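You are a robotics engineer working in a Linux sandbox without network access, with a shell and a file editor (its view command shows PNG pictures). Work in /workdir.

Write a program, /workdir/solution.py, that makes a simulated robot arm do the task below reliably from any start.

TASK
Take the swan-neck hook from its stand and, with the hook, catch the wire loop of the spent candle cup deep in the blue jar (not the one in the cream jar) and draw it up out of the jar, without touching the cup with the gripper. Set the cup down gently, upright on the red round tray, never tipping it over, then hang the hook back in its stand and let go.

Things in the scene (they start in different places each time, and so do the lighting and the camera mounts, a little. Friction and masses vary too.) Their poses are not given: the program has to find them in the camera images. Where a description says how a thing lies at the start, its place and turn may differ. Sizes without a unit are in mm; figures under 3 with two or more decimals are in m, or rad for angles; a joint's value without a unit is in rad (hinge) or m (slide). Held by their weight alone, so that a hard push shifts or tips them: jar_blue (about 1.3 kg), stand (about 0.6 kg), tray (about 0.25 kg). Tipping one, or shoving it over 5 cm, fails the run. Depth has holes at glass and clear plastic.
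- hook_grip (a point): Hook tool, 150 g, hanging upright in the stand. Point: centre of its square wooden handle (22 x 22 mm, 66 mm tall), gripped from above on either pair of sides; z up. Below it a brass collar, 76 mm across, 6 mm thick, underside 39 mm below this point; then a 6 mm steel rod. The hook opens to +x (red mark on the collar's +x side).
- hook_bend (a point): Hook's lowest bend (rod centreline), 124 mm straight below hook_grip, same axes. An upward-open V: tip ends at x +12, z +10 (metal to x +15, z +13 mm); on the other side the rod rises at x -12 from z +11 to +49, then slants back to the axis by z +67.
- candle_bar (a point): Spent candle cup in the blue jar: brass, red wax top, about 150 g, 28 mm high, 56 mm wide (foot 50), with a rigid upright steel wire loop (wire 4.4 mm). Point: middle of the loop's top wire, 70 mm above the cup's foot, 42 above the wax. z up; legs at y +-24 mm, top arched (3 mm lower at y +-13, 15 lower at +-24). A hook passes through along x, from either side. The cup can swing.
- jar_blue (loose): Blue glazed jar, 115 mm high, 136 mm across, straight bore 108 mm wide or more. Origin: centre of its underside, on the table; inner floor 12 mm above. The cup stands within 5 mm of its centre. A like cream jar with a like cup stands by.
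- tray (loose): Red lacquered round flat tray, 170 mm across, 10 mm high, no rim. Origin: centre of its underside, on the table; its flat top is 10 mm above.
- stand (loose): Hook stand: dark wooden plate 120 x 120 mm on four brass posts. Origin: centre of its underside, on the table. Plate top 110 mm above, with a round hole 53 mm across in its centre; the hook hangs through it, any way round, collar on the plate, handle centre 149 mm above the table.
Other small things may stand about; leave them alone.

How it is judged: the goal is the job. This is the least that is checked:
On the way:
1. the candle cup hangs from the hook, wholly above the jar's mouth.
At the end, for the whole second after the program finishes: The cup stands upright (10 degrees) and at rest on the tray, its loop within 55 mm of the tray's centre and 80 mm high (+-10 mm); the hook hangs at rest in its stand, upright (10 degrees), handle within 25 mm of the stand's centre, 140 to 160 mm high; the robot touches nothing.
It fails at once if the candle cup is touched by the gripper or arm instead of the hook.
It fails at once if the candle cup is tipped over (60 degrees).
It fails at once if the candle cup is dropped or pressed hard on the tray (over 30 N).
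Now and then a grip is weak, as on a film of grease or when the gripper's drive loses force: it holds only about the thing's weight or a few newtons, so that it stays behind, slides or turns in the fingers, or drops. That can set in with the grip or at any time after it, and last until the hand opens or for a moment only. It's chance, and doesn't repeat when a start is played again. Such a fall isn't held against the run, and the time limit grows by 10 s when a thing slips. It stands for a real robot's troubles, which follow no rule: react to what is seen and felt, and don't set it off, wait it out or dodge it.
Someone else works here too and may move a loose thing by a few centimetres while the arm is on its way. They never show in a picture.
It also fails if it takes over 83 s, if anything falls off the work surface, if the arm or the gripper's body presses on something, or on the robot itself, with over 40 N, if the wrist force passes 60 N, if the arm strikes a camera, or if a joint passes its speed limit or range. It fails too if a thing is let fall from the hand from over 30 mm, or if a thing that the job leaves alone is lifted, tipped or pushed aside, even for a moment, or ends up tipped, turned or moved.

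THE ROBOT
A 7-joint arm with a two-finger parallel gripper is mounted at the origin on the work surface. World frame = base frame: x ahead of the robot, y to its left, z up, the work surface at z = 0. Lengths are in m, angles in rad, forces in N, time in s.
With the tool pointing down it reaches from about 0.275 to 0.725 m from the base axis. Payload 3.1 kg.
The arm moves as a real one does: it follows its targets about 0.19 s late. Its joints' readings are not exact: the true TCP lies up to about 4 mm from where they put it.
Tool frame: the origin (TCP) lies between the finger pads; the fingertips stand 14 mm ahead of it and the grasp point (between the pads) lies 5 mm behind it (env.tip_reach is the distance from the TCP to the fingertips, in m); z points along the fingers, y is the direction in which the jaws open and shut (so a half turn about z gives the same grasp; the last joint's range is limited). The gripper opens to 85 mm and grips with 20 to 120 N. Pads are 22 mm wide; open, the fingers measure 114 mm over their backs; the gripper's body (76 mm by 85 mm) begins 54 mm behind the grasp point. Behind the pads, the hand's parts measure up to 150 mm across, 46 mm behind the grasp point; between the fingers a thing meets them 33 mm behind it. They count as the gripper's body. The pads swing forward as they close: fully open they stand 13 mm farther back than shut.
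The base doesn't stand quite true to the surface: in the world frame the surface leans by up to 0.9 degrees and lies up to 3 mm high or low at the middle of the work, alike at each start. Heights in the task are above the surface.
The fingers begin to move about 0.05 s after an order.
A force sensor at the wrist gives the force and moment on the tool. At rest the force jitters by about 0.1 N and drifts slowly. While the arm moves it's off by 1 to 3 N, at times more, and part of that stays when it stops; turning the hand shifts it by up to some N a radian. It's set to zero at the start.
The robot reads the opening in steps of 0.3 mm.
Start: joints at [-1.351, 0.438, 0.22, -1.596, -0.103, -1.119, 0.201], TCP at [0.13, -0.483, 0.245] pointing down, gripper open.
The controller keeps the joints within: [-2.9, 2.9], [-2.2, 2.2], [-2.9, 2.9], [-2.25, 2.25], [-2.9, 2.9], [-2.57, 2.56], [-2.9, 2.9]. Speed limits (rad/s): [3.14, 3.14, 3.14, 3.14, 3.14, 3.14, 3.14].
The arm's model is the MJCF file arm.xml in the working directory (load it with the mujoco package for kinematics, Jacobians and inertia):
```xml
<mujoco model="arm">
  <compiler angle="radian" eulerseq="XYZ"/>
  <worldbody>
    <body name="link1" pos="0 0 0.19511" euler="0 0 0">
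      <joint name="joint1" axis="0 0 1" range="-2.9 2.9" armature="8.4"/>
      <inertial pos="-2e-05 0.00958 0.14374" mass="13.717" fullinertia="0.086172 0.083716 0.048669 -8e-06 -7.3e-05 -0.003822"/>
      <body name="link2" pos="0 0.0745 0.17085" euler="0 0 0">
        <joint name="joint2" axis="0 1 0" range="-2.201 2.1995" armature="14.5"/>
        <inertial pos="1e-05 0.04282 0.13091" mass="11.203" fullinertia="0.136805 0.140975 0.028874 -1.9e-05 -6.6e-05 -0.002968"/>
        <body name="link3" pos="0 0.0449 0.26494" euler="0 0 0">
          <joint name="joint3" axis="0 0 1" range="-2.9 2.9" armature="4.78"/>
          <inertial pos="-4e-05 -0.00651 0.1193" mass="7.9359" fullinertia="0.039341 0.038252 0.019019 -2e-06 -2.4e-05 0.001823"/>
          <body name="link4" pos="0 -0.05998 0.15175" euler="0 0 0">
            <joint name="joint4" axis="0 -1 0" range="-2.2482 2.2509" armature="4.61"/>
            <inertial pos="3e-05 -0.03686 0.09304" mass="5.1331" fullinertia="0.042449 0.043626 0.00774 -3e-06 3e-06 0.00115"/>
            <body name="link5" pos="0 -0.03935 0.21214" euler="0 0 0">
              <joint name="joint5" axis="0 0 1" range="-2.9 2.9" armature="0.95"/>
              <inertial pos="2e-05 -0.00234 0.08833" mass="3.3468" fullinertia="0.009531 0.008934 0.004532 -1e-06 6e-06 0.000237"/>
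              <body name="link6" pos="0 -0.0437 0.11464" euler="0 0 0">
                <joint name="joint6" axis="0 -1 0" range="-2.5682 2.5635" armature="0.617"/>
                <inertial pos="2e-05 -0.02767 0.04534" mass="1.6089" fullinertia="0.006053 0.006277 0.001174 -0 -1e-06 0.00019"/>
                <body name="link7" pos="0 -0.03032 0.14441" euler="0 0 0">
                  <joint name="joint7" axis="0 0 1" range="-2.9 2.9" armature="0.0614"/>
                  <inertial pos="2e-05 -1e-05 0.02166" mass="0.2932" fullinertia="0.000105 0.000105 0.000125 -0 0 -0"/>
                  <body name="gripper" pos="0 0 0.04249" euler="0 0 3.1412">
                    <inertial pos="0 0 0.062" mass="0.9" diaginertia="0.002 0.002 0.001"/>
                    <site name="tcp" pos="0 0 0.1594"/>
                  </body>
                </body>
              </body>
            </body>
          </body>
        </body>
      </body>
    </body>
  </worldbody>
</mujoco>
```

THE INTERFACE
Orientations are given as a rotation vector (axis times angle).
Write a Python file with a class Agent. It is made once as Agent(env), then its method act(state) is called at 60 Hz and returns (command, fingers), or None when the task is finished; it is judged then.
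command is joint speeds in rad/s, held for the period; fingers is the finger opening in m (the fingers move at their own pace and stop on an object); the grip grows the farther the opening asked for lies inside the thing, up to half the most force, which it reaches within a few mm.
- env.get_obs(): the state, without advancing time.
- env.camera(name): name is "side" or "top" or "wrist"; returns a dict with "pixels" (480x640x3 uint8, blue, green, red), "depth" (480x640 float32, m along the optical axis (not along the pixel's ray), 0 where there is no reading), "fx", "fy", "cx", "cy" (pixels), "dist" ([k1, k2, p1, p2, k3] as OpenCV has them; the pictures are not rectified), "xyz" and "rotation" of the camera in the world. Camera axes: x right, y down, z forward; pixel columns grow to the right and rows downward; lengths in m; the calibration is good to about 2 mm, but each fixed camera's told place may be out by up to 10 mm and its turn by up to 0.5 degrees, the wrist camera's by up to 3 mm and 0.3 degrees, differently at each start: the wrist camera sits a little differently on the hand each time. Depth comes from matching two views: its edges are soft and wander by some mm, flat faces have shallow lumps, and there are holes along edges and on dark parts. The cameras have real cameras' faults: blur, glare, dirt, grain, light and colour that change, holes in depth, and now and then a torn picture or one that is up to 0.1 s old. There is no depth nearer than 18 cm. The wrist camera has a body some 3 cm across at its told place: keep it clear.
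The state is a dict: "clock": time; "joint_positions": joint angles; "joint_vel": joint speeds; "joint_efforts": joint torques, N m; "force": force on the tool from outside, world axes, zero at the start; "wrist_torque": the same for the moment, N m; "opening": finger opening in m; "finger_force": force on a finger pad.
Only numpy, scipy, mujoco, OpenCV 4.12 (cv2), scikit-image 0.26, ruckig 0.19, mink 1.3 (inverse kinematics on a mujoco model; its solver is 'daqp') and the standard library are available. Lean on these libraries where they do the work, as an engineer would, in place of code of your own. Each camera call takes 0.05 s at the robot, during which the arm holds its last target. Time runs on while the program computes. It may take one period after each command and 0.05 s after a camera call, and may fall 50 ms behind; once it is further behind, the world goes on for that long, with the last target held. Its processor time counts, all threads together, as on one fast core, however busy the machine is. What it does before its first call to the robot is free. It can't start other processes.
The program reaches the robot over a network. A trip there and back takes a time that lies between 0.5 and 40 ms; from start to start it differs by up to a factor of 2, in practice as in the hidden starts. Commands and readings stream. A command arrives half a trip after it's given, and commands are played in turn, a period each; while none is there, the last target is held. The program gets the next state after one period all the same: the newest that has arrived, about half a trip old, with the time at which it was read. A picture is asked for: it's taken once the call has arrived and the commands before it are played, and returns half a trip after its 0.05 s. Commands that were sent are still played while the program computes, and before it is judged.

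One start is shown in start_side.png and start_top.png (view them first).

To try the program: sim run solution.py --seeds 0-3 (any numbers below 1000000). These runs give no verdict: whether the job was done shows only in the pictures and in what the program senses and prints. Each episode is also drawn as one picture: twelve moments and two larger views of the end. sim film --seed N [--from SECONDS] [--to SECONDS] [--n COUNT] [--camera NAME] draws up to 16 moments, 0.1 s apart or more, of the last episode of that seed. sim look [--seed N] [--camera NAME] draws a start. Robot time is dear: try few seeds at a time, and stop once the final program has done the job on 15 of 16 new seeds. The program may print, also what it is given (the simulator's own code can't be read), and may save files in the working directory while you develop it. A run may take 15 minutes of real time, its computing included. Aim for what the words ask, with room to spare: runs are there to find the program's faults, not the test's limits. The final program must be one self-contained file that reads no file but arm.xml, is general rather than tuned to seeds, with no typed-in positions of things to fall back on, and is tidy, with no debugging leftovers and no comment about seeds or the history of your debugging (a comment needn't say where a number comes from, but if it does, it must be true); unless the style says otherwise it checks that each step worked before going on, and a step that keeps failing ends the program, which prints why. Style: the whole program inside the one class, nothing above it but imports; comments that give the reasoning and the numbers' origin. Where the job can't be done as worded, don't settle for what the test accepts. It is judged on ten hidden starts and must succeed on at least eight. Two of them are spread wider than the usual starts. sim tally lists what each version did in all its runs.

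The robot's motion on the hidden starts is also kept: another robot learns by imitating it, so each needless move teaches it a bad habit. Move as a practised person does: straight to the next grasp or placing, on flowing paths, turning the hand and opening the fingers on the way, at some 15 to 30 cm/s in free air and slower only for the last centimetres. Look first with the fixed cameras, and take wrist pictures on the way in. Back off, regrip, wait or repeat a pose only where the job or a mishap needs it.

View /workdir/start_side.png

View /workdir/start_top.png

```bash
cd /workdir; ls -la; sim --help; sim run --help; sim look --help; sim film --help; nproc; python -V
```

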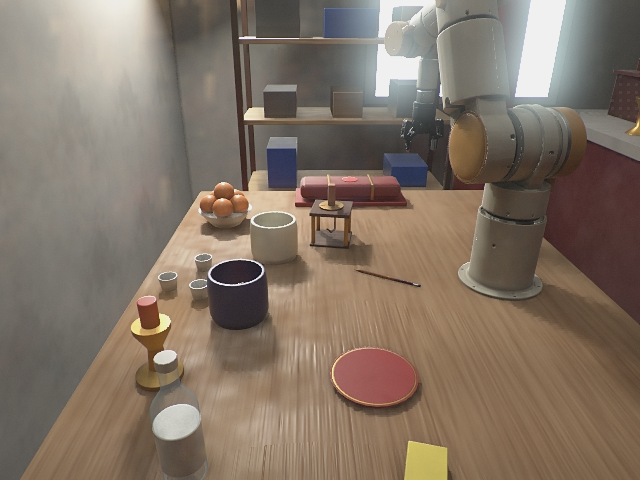

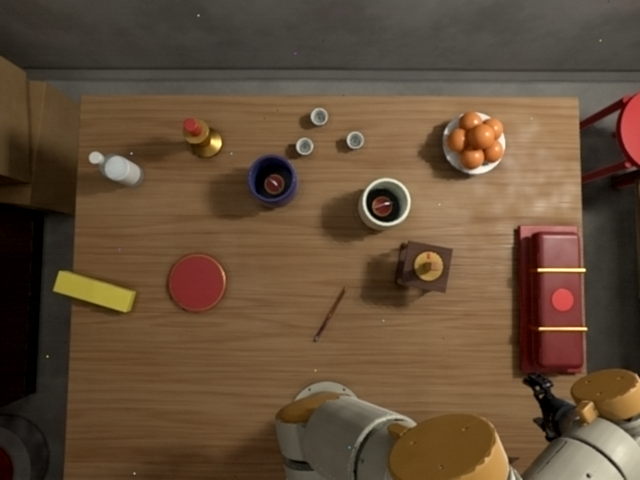

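```text
total 724
drwxr-xr-x  3 agent agent   4096 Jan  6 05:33 .
drwxr-xr-x 23 root  root    4096 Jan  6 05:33 ..
-rw-r--r--  1 agent agent   2438 Jan  1  1970 arm.xml
drwxr-xr-x  2 agent agent   4096 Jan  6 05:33 pics
-rw-r--r--  1 agent agent 380188 Jan  1  1970 start_side.png
-rw-r--r--  1 agent agent 343910 Jan  1  1970 start_top.png
usage: sim [-h] {run,look,film,tally} ...

positional arguments:
  {run,look,film,tally}

options:
  -h, --help            show this help message and exit
usage: sim run [-h] [--seeds SEEDS] [--film] program

positional arguments:
  program

options:
  -h, --help     show this help message and exit
  --seeds SEEDS
  --film
usage: sim look [-h] [--seed SEED] [--camera CAMERA]

options:
  -h, --help       show this help message and exit
  --seed SEED
  --camera CAMERA
usage: sim film [-h] [--seed SEED] [--from START] [--to STOP] [--n N]
                [--camera CAMERA]

options:
  -h, --help       show this help message and exit
  --seed SEED
  --from START
  --to STOP
  --n N
  --camera CAMERA
4
Python 3.13.15
```

```bash
cd /workdir; for s in 1 2 3 4 5 6; do sim look --seed $s --camera top; done; sim look --seed 1 --camera wrist; sim look --seed 1; ls pics; sim tally
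```

```text
picture: /workdir/pics/look_1.png
picture: /workdir/pics/look_2.png
picture: /workdir/pics/look_3.png
picture: /workdir/pics/look_4.png
picture: /workdir/pics/look_5.png
picture: /workdir/pics/look_6.png
picture: /workdir/pics/look_7.png
picture: /workdir/pics/look_8.png
look_1.png
look_2.png
look_3.png
look_4.png
look_5.png
look_6.png
look_7.png
look_8.png
no runs yet
```

```bash
cd /workdir; python -c "
import cv2,numpy as np
im=[cv2.imread(f'pics/look_{i}.png') for i in range(1,9)]
print([i.shape for i in im])
cv2.imwrite('m.png',np.vstack([np.hstack(im[0:3]),np.hstack(im[3:6])]))
"
```

View /workdir/m.png

View /workdir/pics/look_7.png

View /workdir/pics/look_8.png

```text
[(480, 640, 3), (480, 640, 3), (480, 640, 3), (480, 640, 3), (480, 640, 3), (480, 640, 3), (480, 640, 3), (480, 640, 3)]
```

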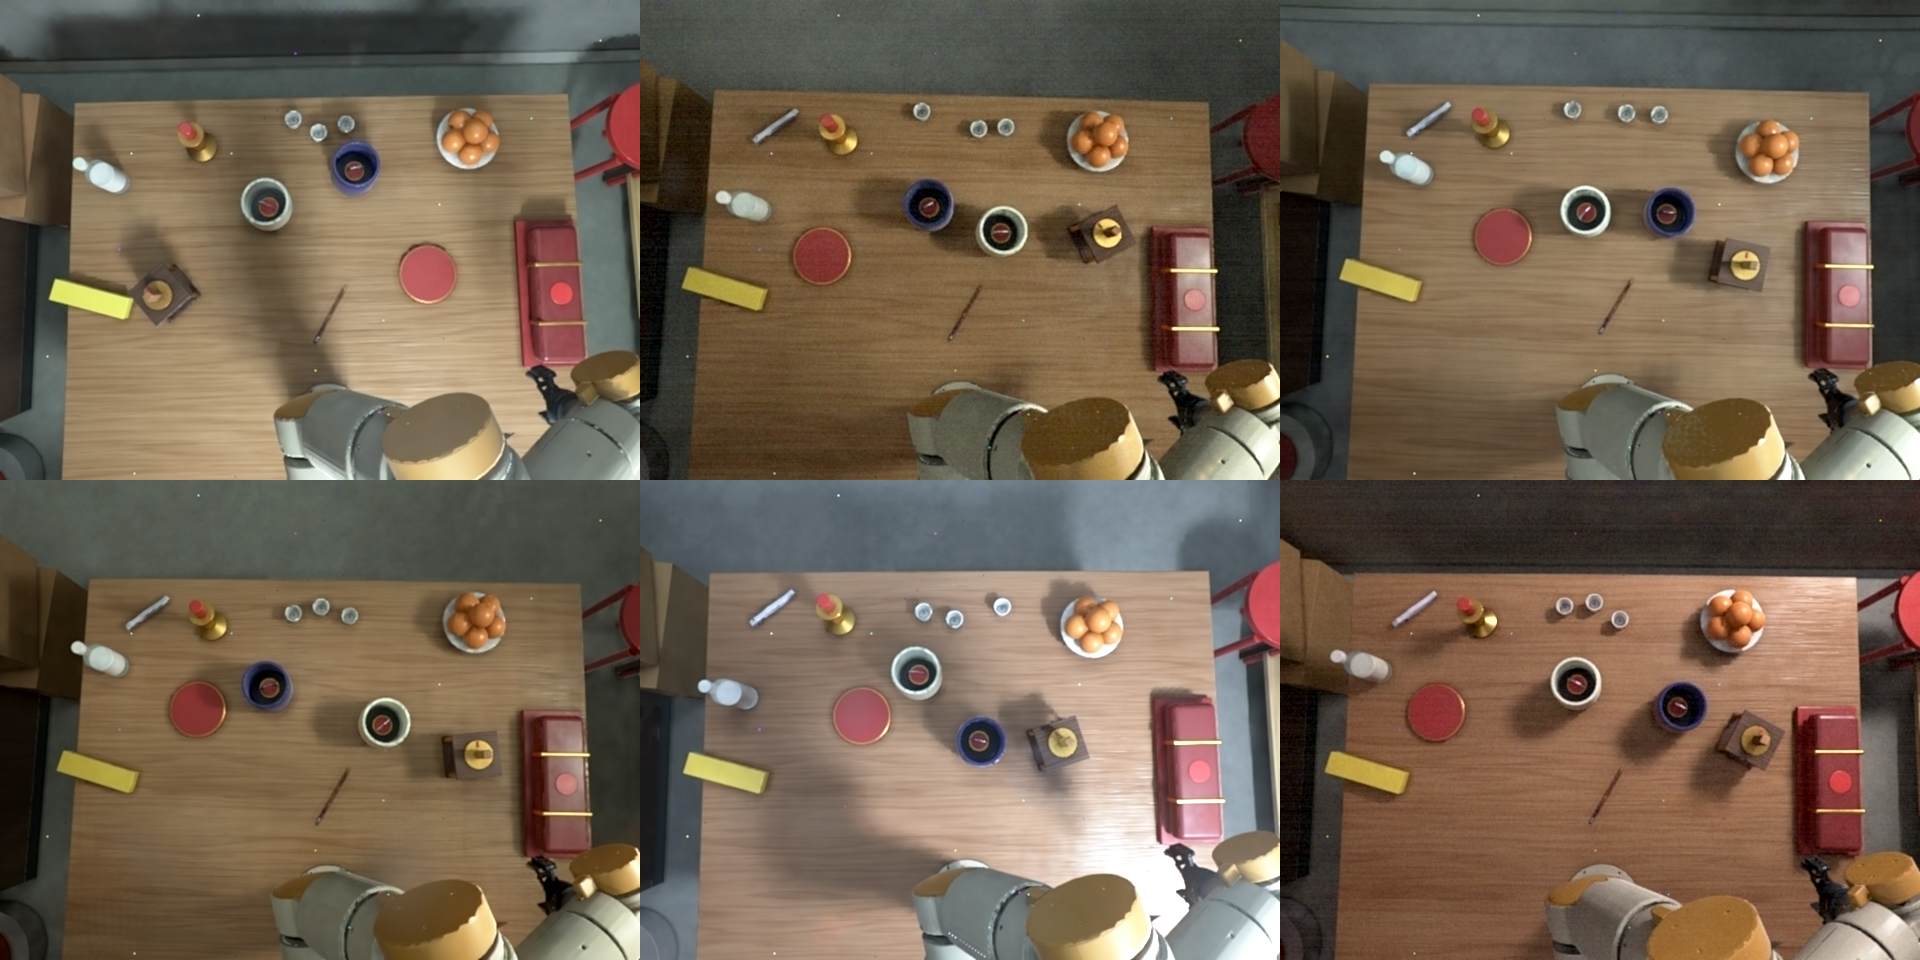

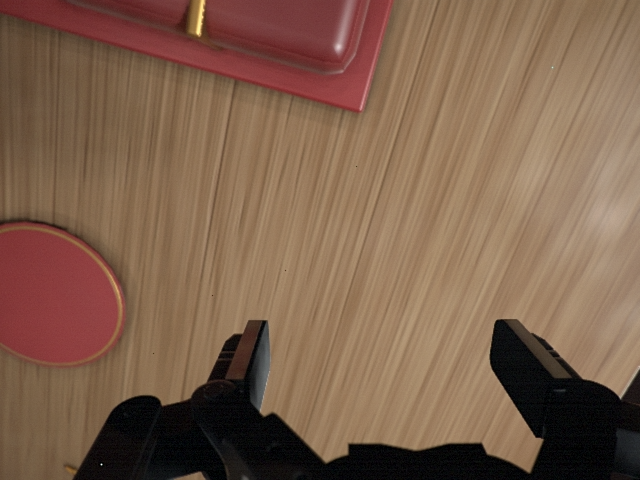

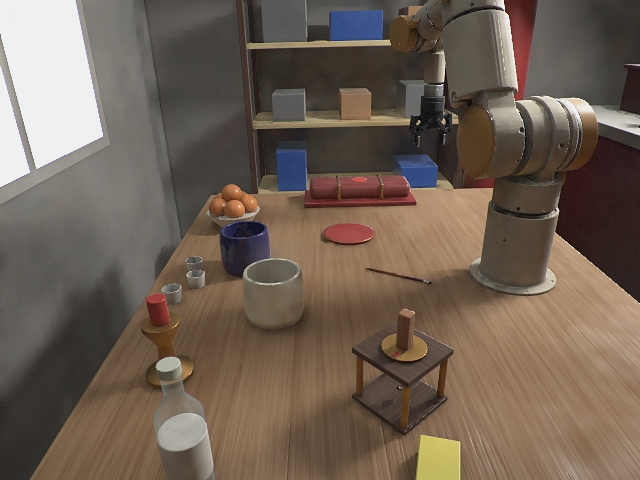

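```bash
cd /workdir; mkdir -p data; cat > grab.py <<'E'
import numpy as np, pickle, time, os
class Agent:
    def __init__(s, env):
        s.env=env; s.n=0
        print([a for a in dir(env) if not a.startswith('_')], env.tip_reach)
    def act(s, st):
        d={'st':st}
        for c in ('top','side','wrist'):
            d[c]=s.env.camera(c)
        d['top2']=s.env.camera('top')
        print(st)
        for c in ('top','side','wrist'): print(c,{k:v for k,v in d[c].items() if k not in('pixels','depth')})
        i=len([f for f in os.listdir('data') if f.startswith('s')])
        pickle.dump(d,open(f'data/s{i}.pkl','wb'))
        return None
E
sim run grab.py --seeds 0-0; ls data
```

```text
seed 0: ran (1.53 s)
  peaks (forces smoothed over 0.04 s; joint_speed as a share of its limit): {'wrist_N': 0.38, 'joint_speed': 0.0}
  printed:
    ['MotionError', 'camera', 'get_obs', 'tip_reach'] 0.014
    {'clock': 0.0, 'joint_positions': array([-1.35055732,  0.44514483,  0.22062298, -1.60166564, -0.10168381,
           -1.11938443,  0.20131557]), 'joint_vel': array([-0.01245601, -0.00473567, -0.01142502,  0.00235572, -0.00185061,
            0.00486476,  0.00117252]), 'joint_efforts': array([-3.82284477e-01, -6.17715169e+01, -3.39012630e+00,  2.08259454e+01,
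           -1.85655862e+00, -3.93502402e-02,  6.47191189e-03]), 'force': array([0., 0., 0.]), 'wrist_torque': array([-0.00272315, -0.00176144, -0.00409605]), 'finger_force': 0.0, 'opening': 0.08526399999999999}
    top {'fx': 438.34666666666664, 'fy': 438.34666666666664, 'cx': 319.5, 'cy': 239.5, 'dist': array([-0.05,  0.06,  0.  ,  0.  ,  0.  ]), 'xyz': array([0.41634795, 0.002057  , 1.25070362]), 'rotation': array([-2.16580865,  2.18860016, -0.08069843])}
    side {'fx': 463.1133333333333, 'fy': 462.9133333333333, 'cx': 319.70666666666665, 'cy': 245.05999999999997, 'dist': array([-7.390e-03, -5.318e-02, -5.800e-04,  2.000e-05,  3.621e-02]), 'xyz': array([0.50720637, 1.05348986, 0.58262776]), 'rotation': array([ 0.0318971 , -2.63346735,  1.69148626])}
    wrist {'fx': 387.35, 'fy': 386.82, 'cx': 329.25, 'cy': 243.15, 'dist': array([-0.05678,  0.06827, -0.00022,  0.00083, -0.02181]), 'xyz': array([ 0.17236762, -0.55107037,  0.36731088]), 'rotation': array([ 0.40317548, -3.02959909, -0.50851645])}
1 run
s0.pkl
```

```bash
cd /workdir; sed -i '/print/d' grab.py; sim run grab.py --seeds 1-11 | grep seed; cat > u.py <<'E'
import numpy as np, cv2, pickle, mujoco
from scipy.spatial.transform import Rotation as Ro
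np.set_printoptions(precision=4,suppress=True,linewidth=160)
def cloud(c):
    K=np.array([[c['fx'],0,c['cx']],[0,c['fy'],c['cy']],[0,0,1]])
    u,v=np.meshgrid(np.arange(640.),np.arange(480.))
    n=cv2.undistortPoints(np.stack([u,v],-1).reshape(-1,1,2),K,c['dist']).reshape(480,640,2)
    r=np.dstack([n,np.ones((480,640))])@Ro.from_rotvec(c['rotation']).as_matrix().T
    P=c['xyz']+r*c['depth'][...,None]
    P[c['depth']==0]=np.nan
    return P
def hm(c,lo=-.02,hi=.2):
    z=cloud(c)[...,2]
    im=cv2.applyColorMap(np.clip((np.nan_to_num(z)-lo)/(hi-lo)*255,0,255).astype(np.uint8),cv2.COLORMAP_TURBO)
    im[np.isnan(z)]=0
    return im
m=mujoco.MjModel.from_xml_path('arm.xml');dd=mujoco.MjData(m)
def fk(q):
    dd.qpos[:]=q;mujoco.mj_kinematics(m,dd);return dd.site_xpos[0].copy(),dd.site_xmat[0].reshape(3,3).copy()
E
python -c "
from u import *
rows=[]
for i in (0,1,2):
    d=pickle.load(open(f'data/s{i}.pkl','rb'))
    rows.append(np.hstack([d['top']['pixels'],hm(d['top']),hm(d['side'])]))
cv2.imwrite('m.png',np.vstack(rows))
for i in range(12):
    d=pickle.load(open(f'data/s{i}.pkl','rb'))
    p,R=fk(d['st']['joint_positions']);w=d['wrist']
    print(R.T@(w['xyz']-p),Ro.from_matrix(R.T@Ro.from_rotvec(w['rotation']).as_matrix()).as_euler('xyz',degrees=True),d['top']['xyz'],d['side']['xyz'])
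print(p,R,R.T@Ro.from_rotvec(w['rotation']).as_matrix())
"
```

View /workdir/m.png

```text
seed 1: ran (1.54 s)
seed 2: ran (1.55 s)
seed 3: ran (1.53 s)
seed 4: ran (1.53 s)
seed 5: ran (1.55 s)
seed 6: ran (1.54 s)
seed 7: ran (1.54 s)
seed 8: ran (1.55 s)
seed 9: ran (1.53 s)
seed 10: ran (1.53 s)
seed 11: ran (1.53 s)
[ 0.0791 -0.0221 -0.1285] [-18.2891   0.0252  90.0113] [0.4163 0.0021 1.2507] [0.5072 1.0535 0.5826]
[ 0.0791 -0.0221 -0.1285] [-18.2891   0.0257  90.0106] [0.4214 0.0124 1.2785] [0.4867 1.0812 0.5854]
[ 0.0791 -0.0221 -0.1285] [-18.2901   0.0255  90.0133] [0.3958 0.0003 1.2702] [0.5223 1.0386 0.6121]
[ 0.0791 -0.0221 -0.1286] [-18.2889   0.0253  90.0135] [0.4088 0.0289 1.2786] [0.5043 1.0735 0.6202]
[ 0.0791 -0.0221 -0.1285] [-18.289    0.025   90.0115] [0.3939 0.014  1.2687] [0.5069 1.0673 0.5976]
[ 0.0791 -0.0221 -0.1285] [-18.2904   0.0244  90.0111] [ 0.4313 -0.0004  1.2643] [0.5057 1.0577 0.5991]
[ 0.0791 -0.0221 -0.1286] [-18.2869   0.0255  90.0136] [0.4059 0.0246 1.2593] [0.4877 1.0635 0.6053]
[ 0.0791 -0.0221 -0.1286] [-18.2895   0.0258  90.0106] [0.4278 0.0192 1.268 ] [0.5207 1.0526 0.624 ]
[ 0.0791 -0.0221 -0.1286] [-18.2873   0.0248  90.0109] [0.3897 0.0026 1.2536] [0.4878 1.0513 0.6055]
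[ 0.0791 -0.0221 -0.1285] [-18.2922   0.0251  90.0139] [0.4089 0.0142 1.2754] [0.5196 1.0711 0.6041]
[ 0.0791 -0.0221 -0.1285] [-18.2889   0.0255  90.0124] [0.4331 0.0005 1.2797] [0.5239 1.0754 0.6245]
[ 0.0791 -0.0221 -0.1286] [-18.2886   0.0249  90.0113] [0.4007 0.0044 1.2808] [0.5154 1.0506 0.6295]
[ 0.13   -0.4789  0.2398] [[ 0.2616 -0.9652 -0.0027]
 [-0.9651 -0.2617  0.0131]
 [-0.0133 -0.0008 -0.9999]] [[-0.0002 -0.9495 -0.3138]
 [ 1.     -0.0003  0.0004]
 [-0.0004 -0.3138  0.9495]]
```

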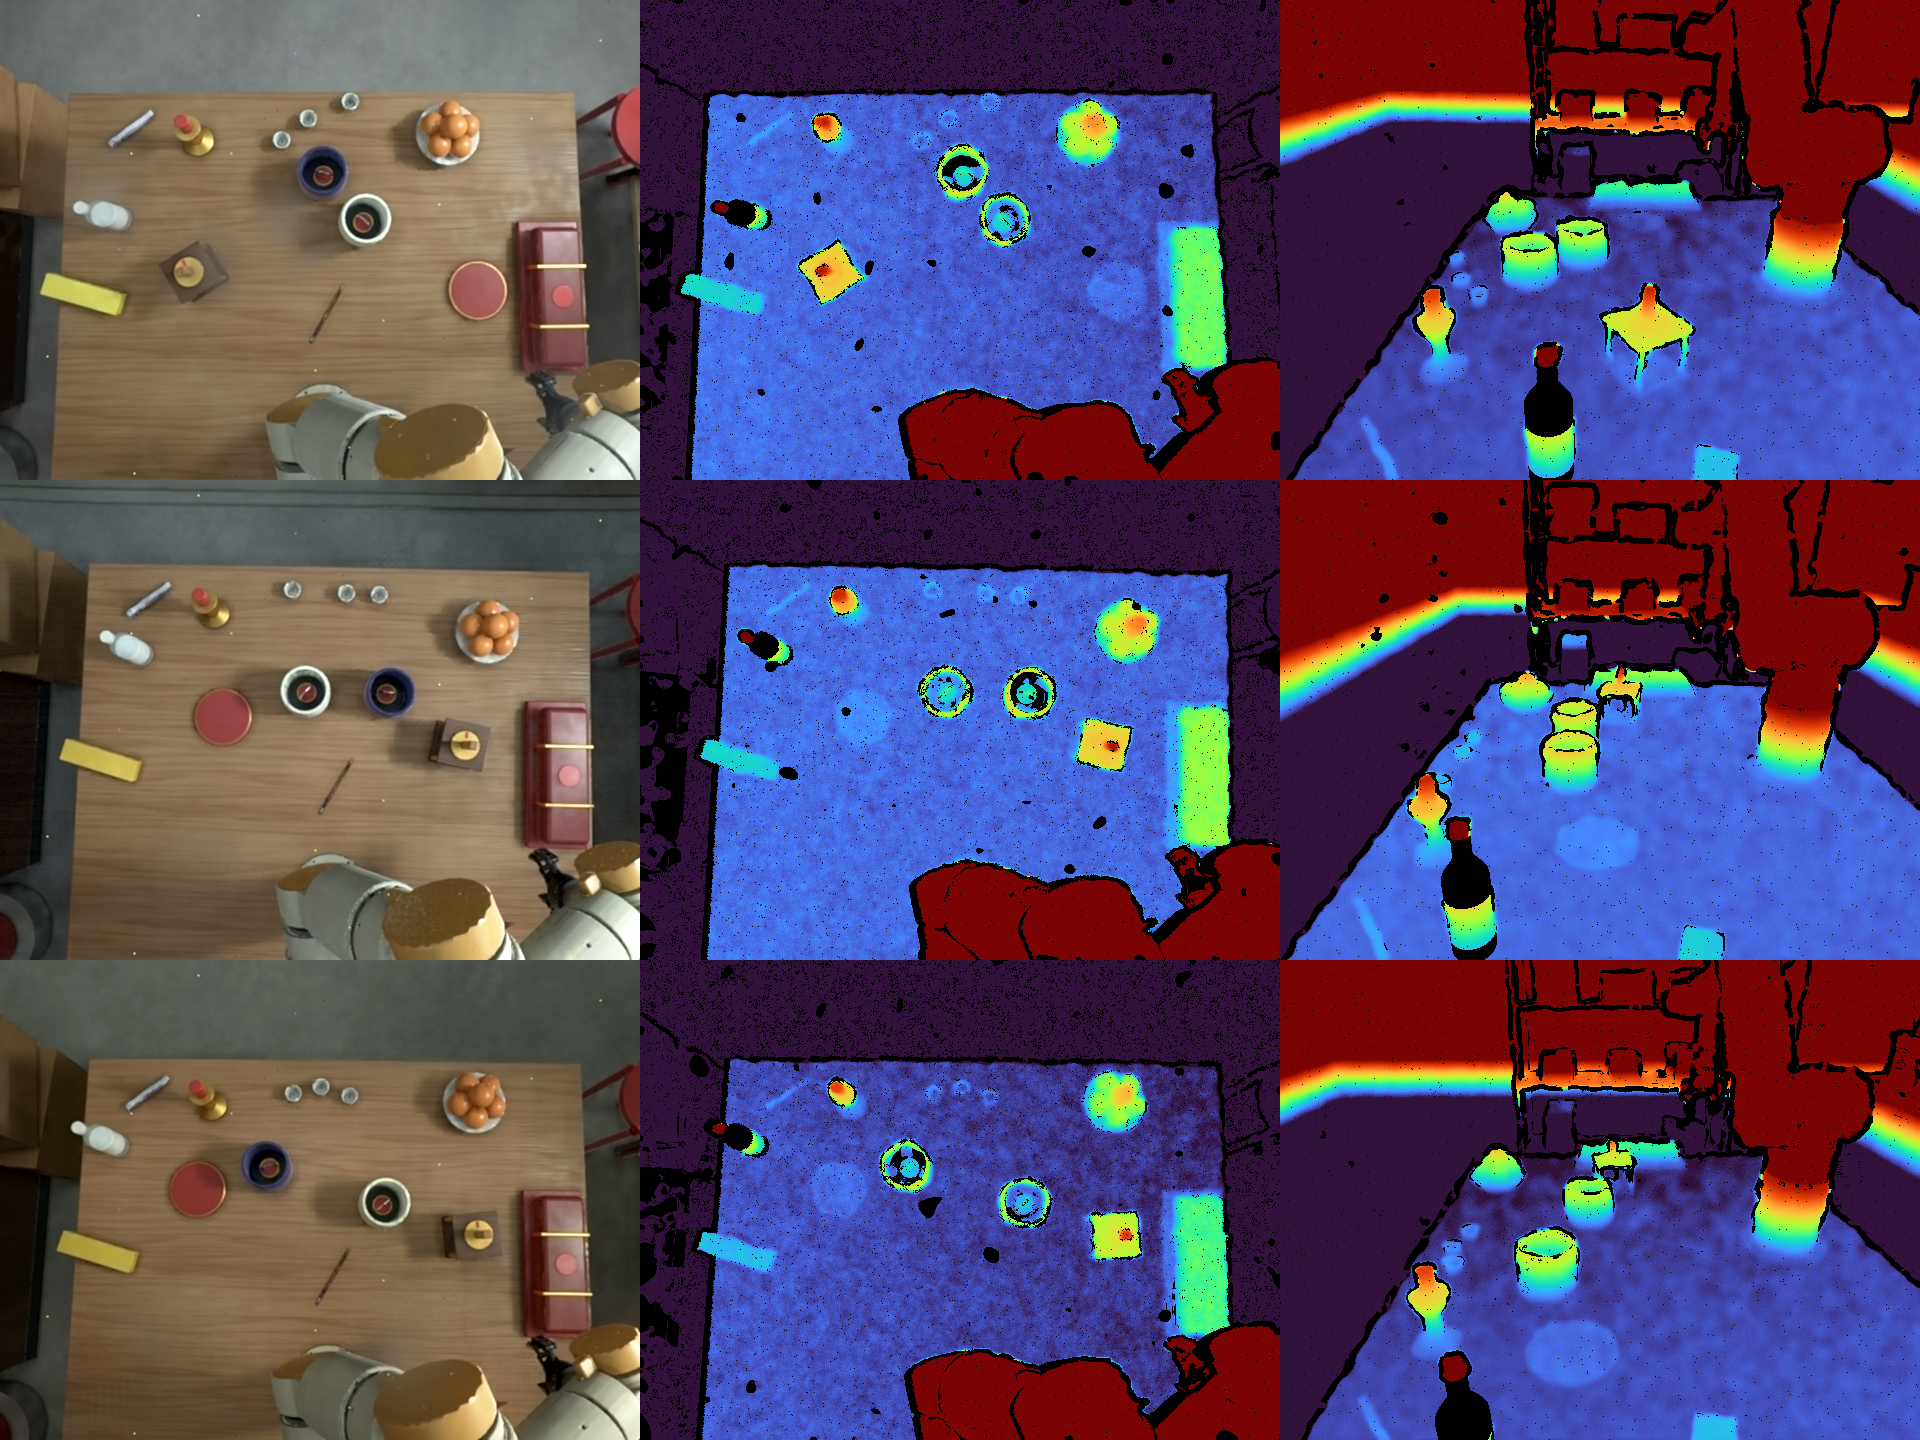

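```bash
cd /workdir; cat > t1.py <<'E'
from u import *
import time
from scipy import ndimage
def proj(c,P):
    R=Ro.from_rotvec(c['rotation']).as_matrix();p=(P-c['xyz'])@R
    x=p[...,0]/p[...,2];y=p[...,1]/p[...,2];r=x*x+y*y;k=c['dist'];f=1+r*(k[0]+r*(k[1]+r*k[4]))
    return np.stack([c['fx']*x*f+c['cx'],c['fy']*y*f+c['cy']],-1).astype(np.float32)
rows=[]
for i in range(12):
    d=pickle.load(open(f'data/s{i}.pkl','rb'));c=d['top'];P=cloud(c)
    ok=(np.abs(P[...,2])<.025)&(P[...,0]>.15)&(P[...,0]<.75)&(np.abs(P[...,1])<.55)
    Q=P[ok];A=np.c_[Q[:,0]-.45,Q[:,1],np.ones(len(Q))];w=np.ones(len(Q),bool)
    for k in range(4):
        pl=np.linalg.lstsq(A[w],Q[w,2],rcond=None)[0];r=Q[:,2]-A@pl;w=np.abs(r)<2*r[w].std()+.001
    print(i,pl,r[w].std(),d['st']['joint_positions'])
    X,Y=np.meshgrid(np.arange(.85,.1,-.002),np.arange(.65,-.65,-.002),indexing='ij')
    uv=proj(c,np.dstack([X,Y,X*0+.11]))
    rows.append(cv2.remap(c['pixels'],uv,None,cv2.INTER_CUBIC))
cv2.imwrite('m.png',np.vstack([np.hstack(rows[i:i+3]) for i in range(0,12,3)]))
print(fk([-1.351, 0.438, 0.22, -1.596, -0.103, -1.119, 0.201]))
E
python t1.py
```

View /workdir/m.png

```text
0 [-0.0007  0.0098  0.0033] 0.0032778846098006696 [-1.3506  0.4451  0.2206 -1.6017 -0.1017 -1.1194  0.2013]
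1 [0.0004 0.0033 0.0076] 0.0033606196326673044 [-1.3505  0.4452  0.2206 -1.6017 -0.1017 -1.1194  0.2013]
2 [-0.0021  0.01   -0.0056] 0.0034380607537106236 [-1.3505  0.4452  0.2206 -1.6017 -0.1017 -1.1194  0.2013]
3 [0.0057 0.011  0.0026] 0.0033899438148152507 [-1.3505  0.4452  0.2206 -1.6017 -0.1017 -1.1193  0.2013]
4 [-0.0019  0.0163 -0.0072] 0.0034137314440486656 [-1.3505  0.4452  0.2206 -1.6017 -0.1017 -1.1194  0.2013]
5 [0.0021 0.0022 0.002 ] 0.003380292382985366 [-1.3506  0.4451  0.2206 -1.6017 -0.1017 -1.1194  0.2013]
6 [ 0.0002  0.0091 -0.0009] 0.0033774321898288762 [-1.3505  0.4451  0.2206 -1.6017 -0.1017 -1.1194  0.2013]
7 [0.0011 0.0086 0.0069] 0.003395654395233213 [-1.3505  0.4451  0.2206 -1.6017 -0.1017 -1.1193  0.2013]
8 [0.0061 0.0084 0.0008] 0.003214646847761596 [-1.3506  0.4452  0.2206 -1.6017 -0.1017 -1.1194  0.2013]
9 [ 0.001   0.0082 -0.0039] 0.003436154941645984 [-1.3505  0.4451  0.2206 -1.6016 -0.1017 -1.1194  0.2013]
10 [-0.0007  0.0151 -0.0004] 0.003479126493380525 [-1.3505  0.4452  0.2206 -1.6017 -0.1017 -1.1194  0.2013]
11 [-0.0047  0.0074  0.0004] 0.0034346805620335996 [-1.3505  0.4452  0.2206 -1.6017 -0.1017 -1.1193  0.2013]
(array([ 0.1303, -0.4827,  0.2451]), array([[ 0.261 , -0.9653,  0.    ],
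       [-0.9653, -0.261 ,  0.    ],
       [-0.    , -0.0001, -1.    ]]))
```

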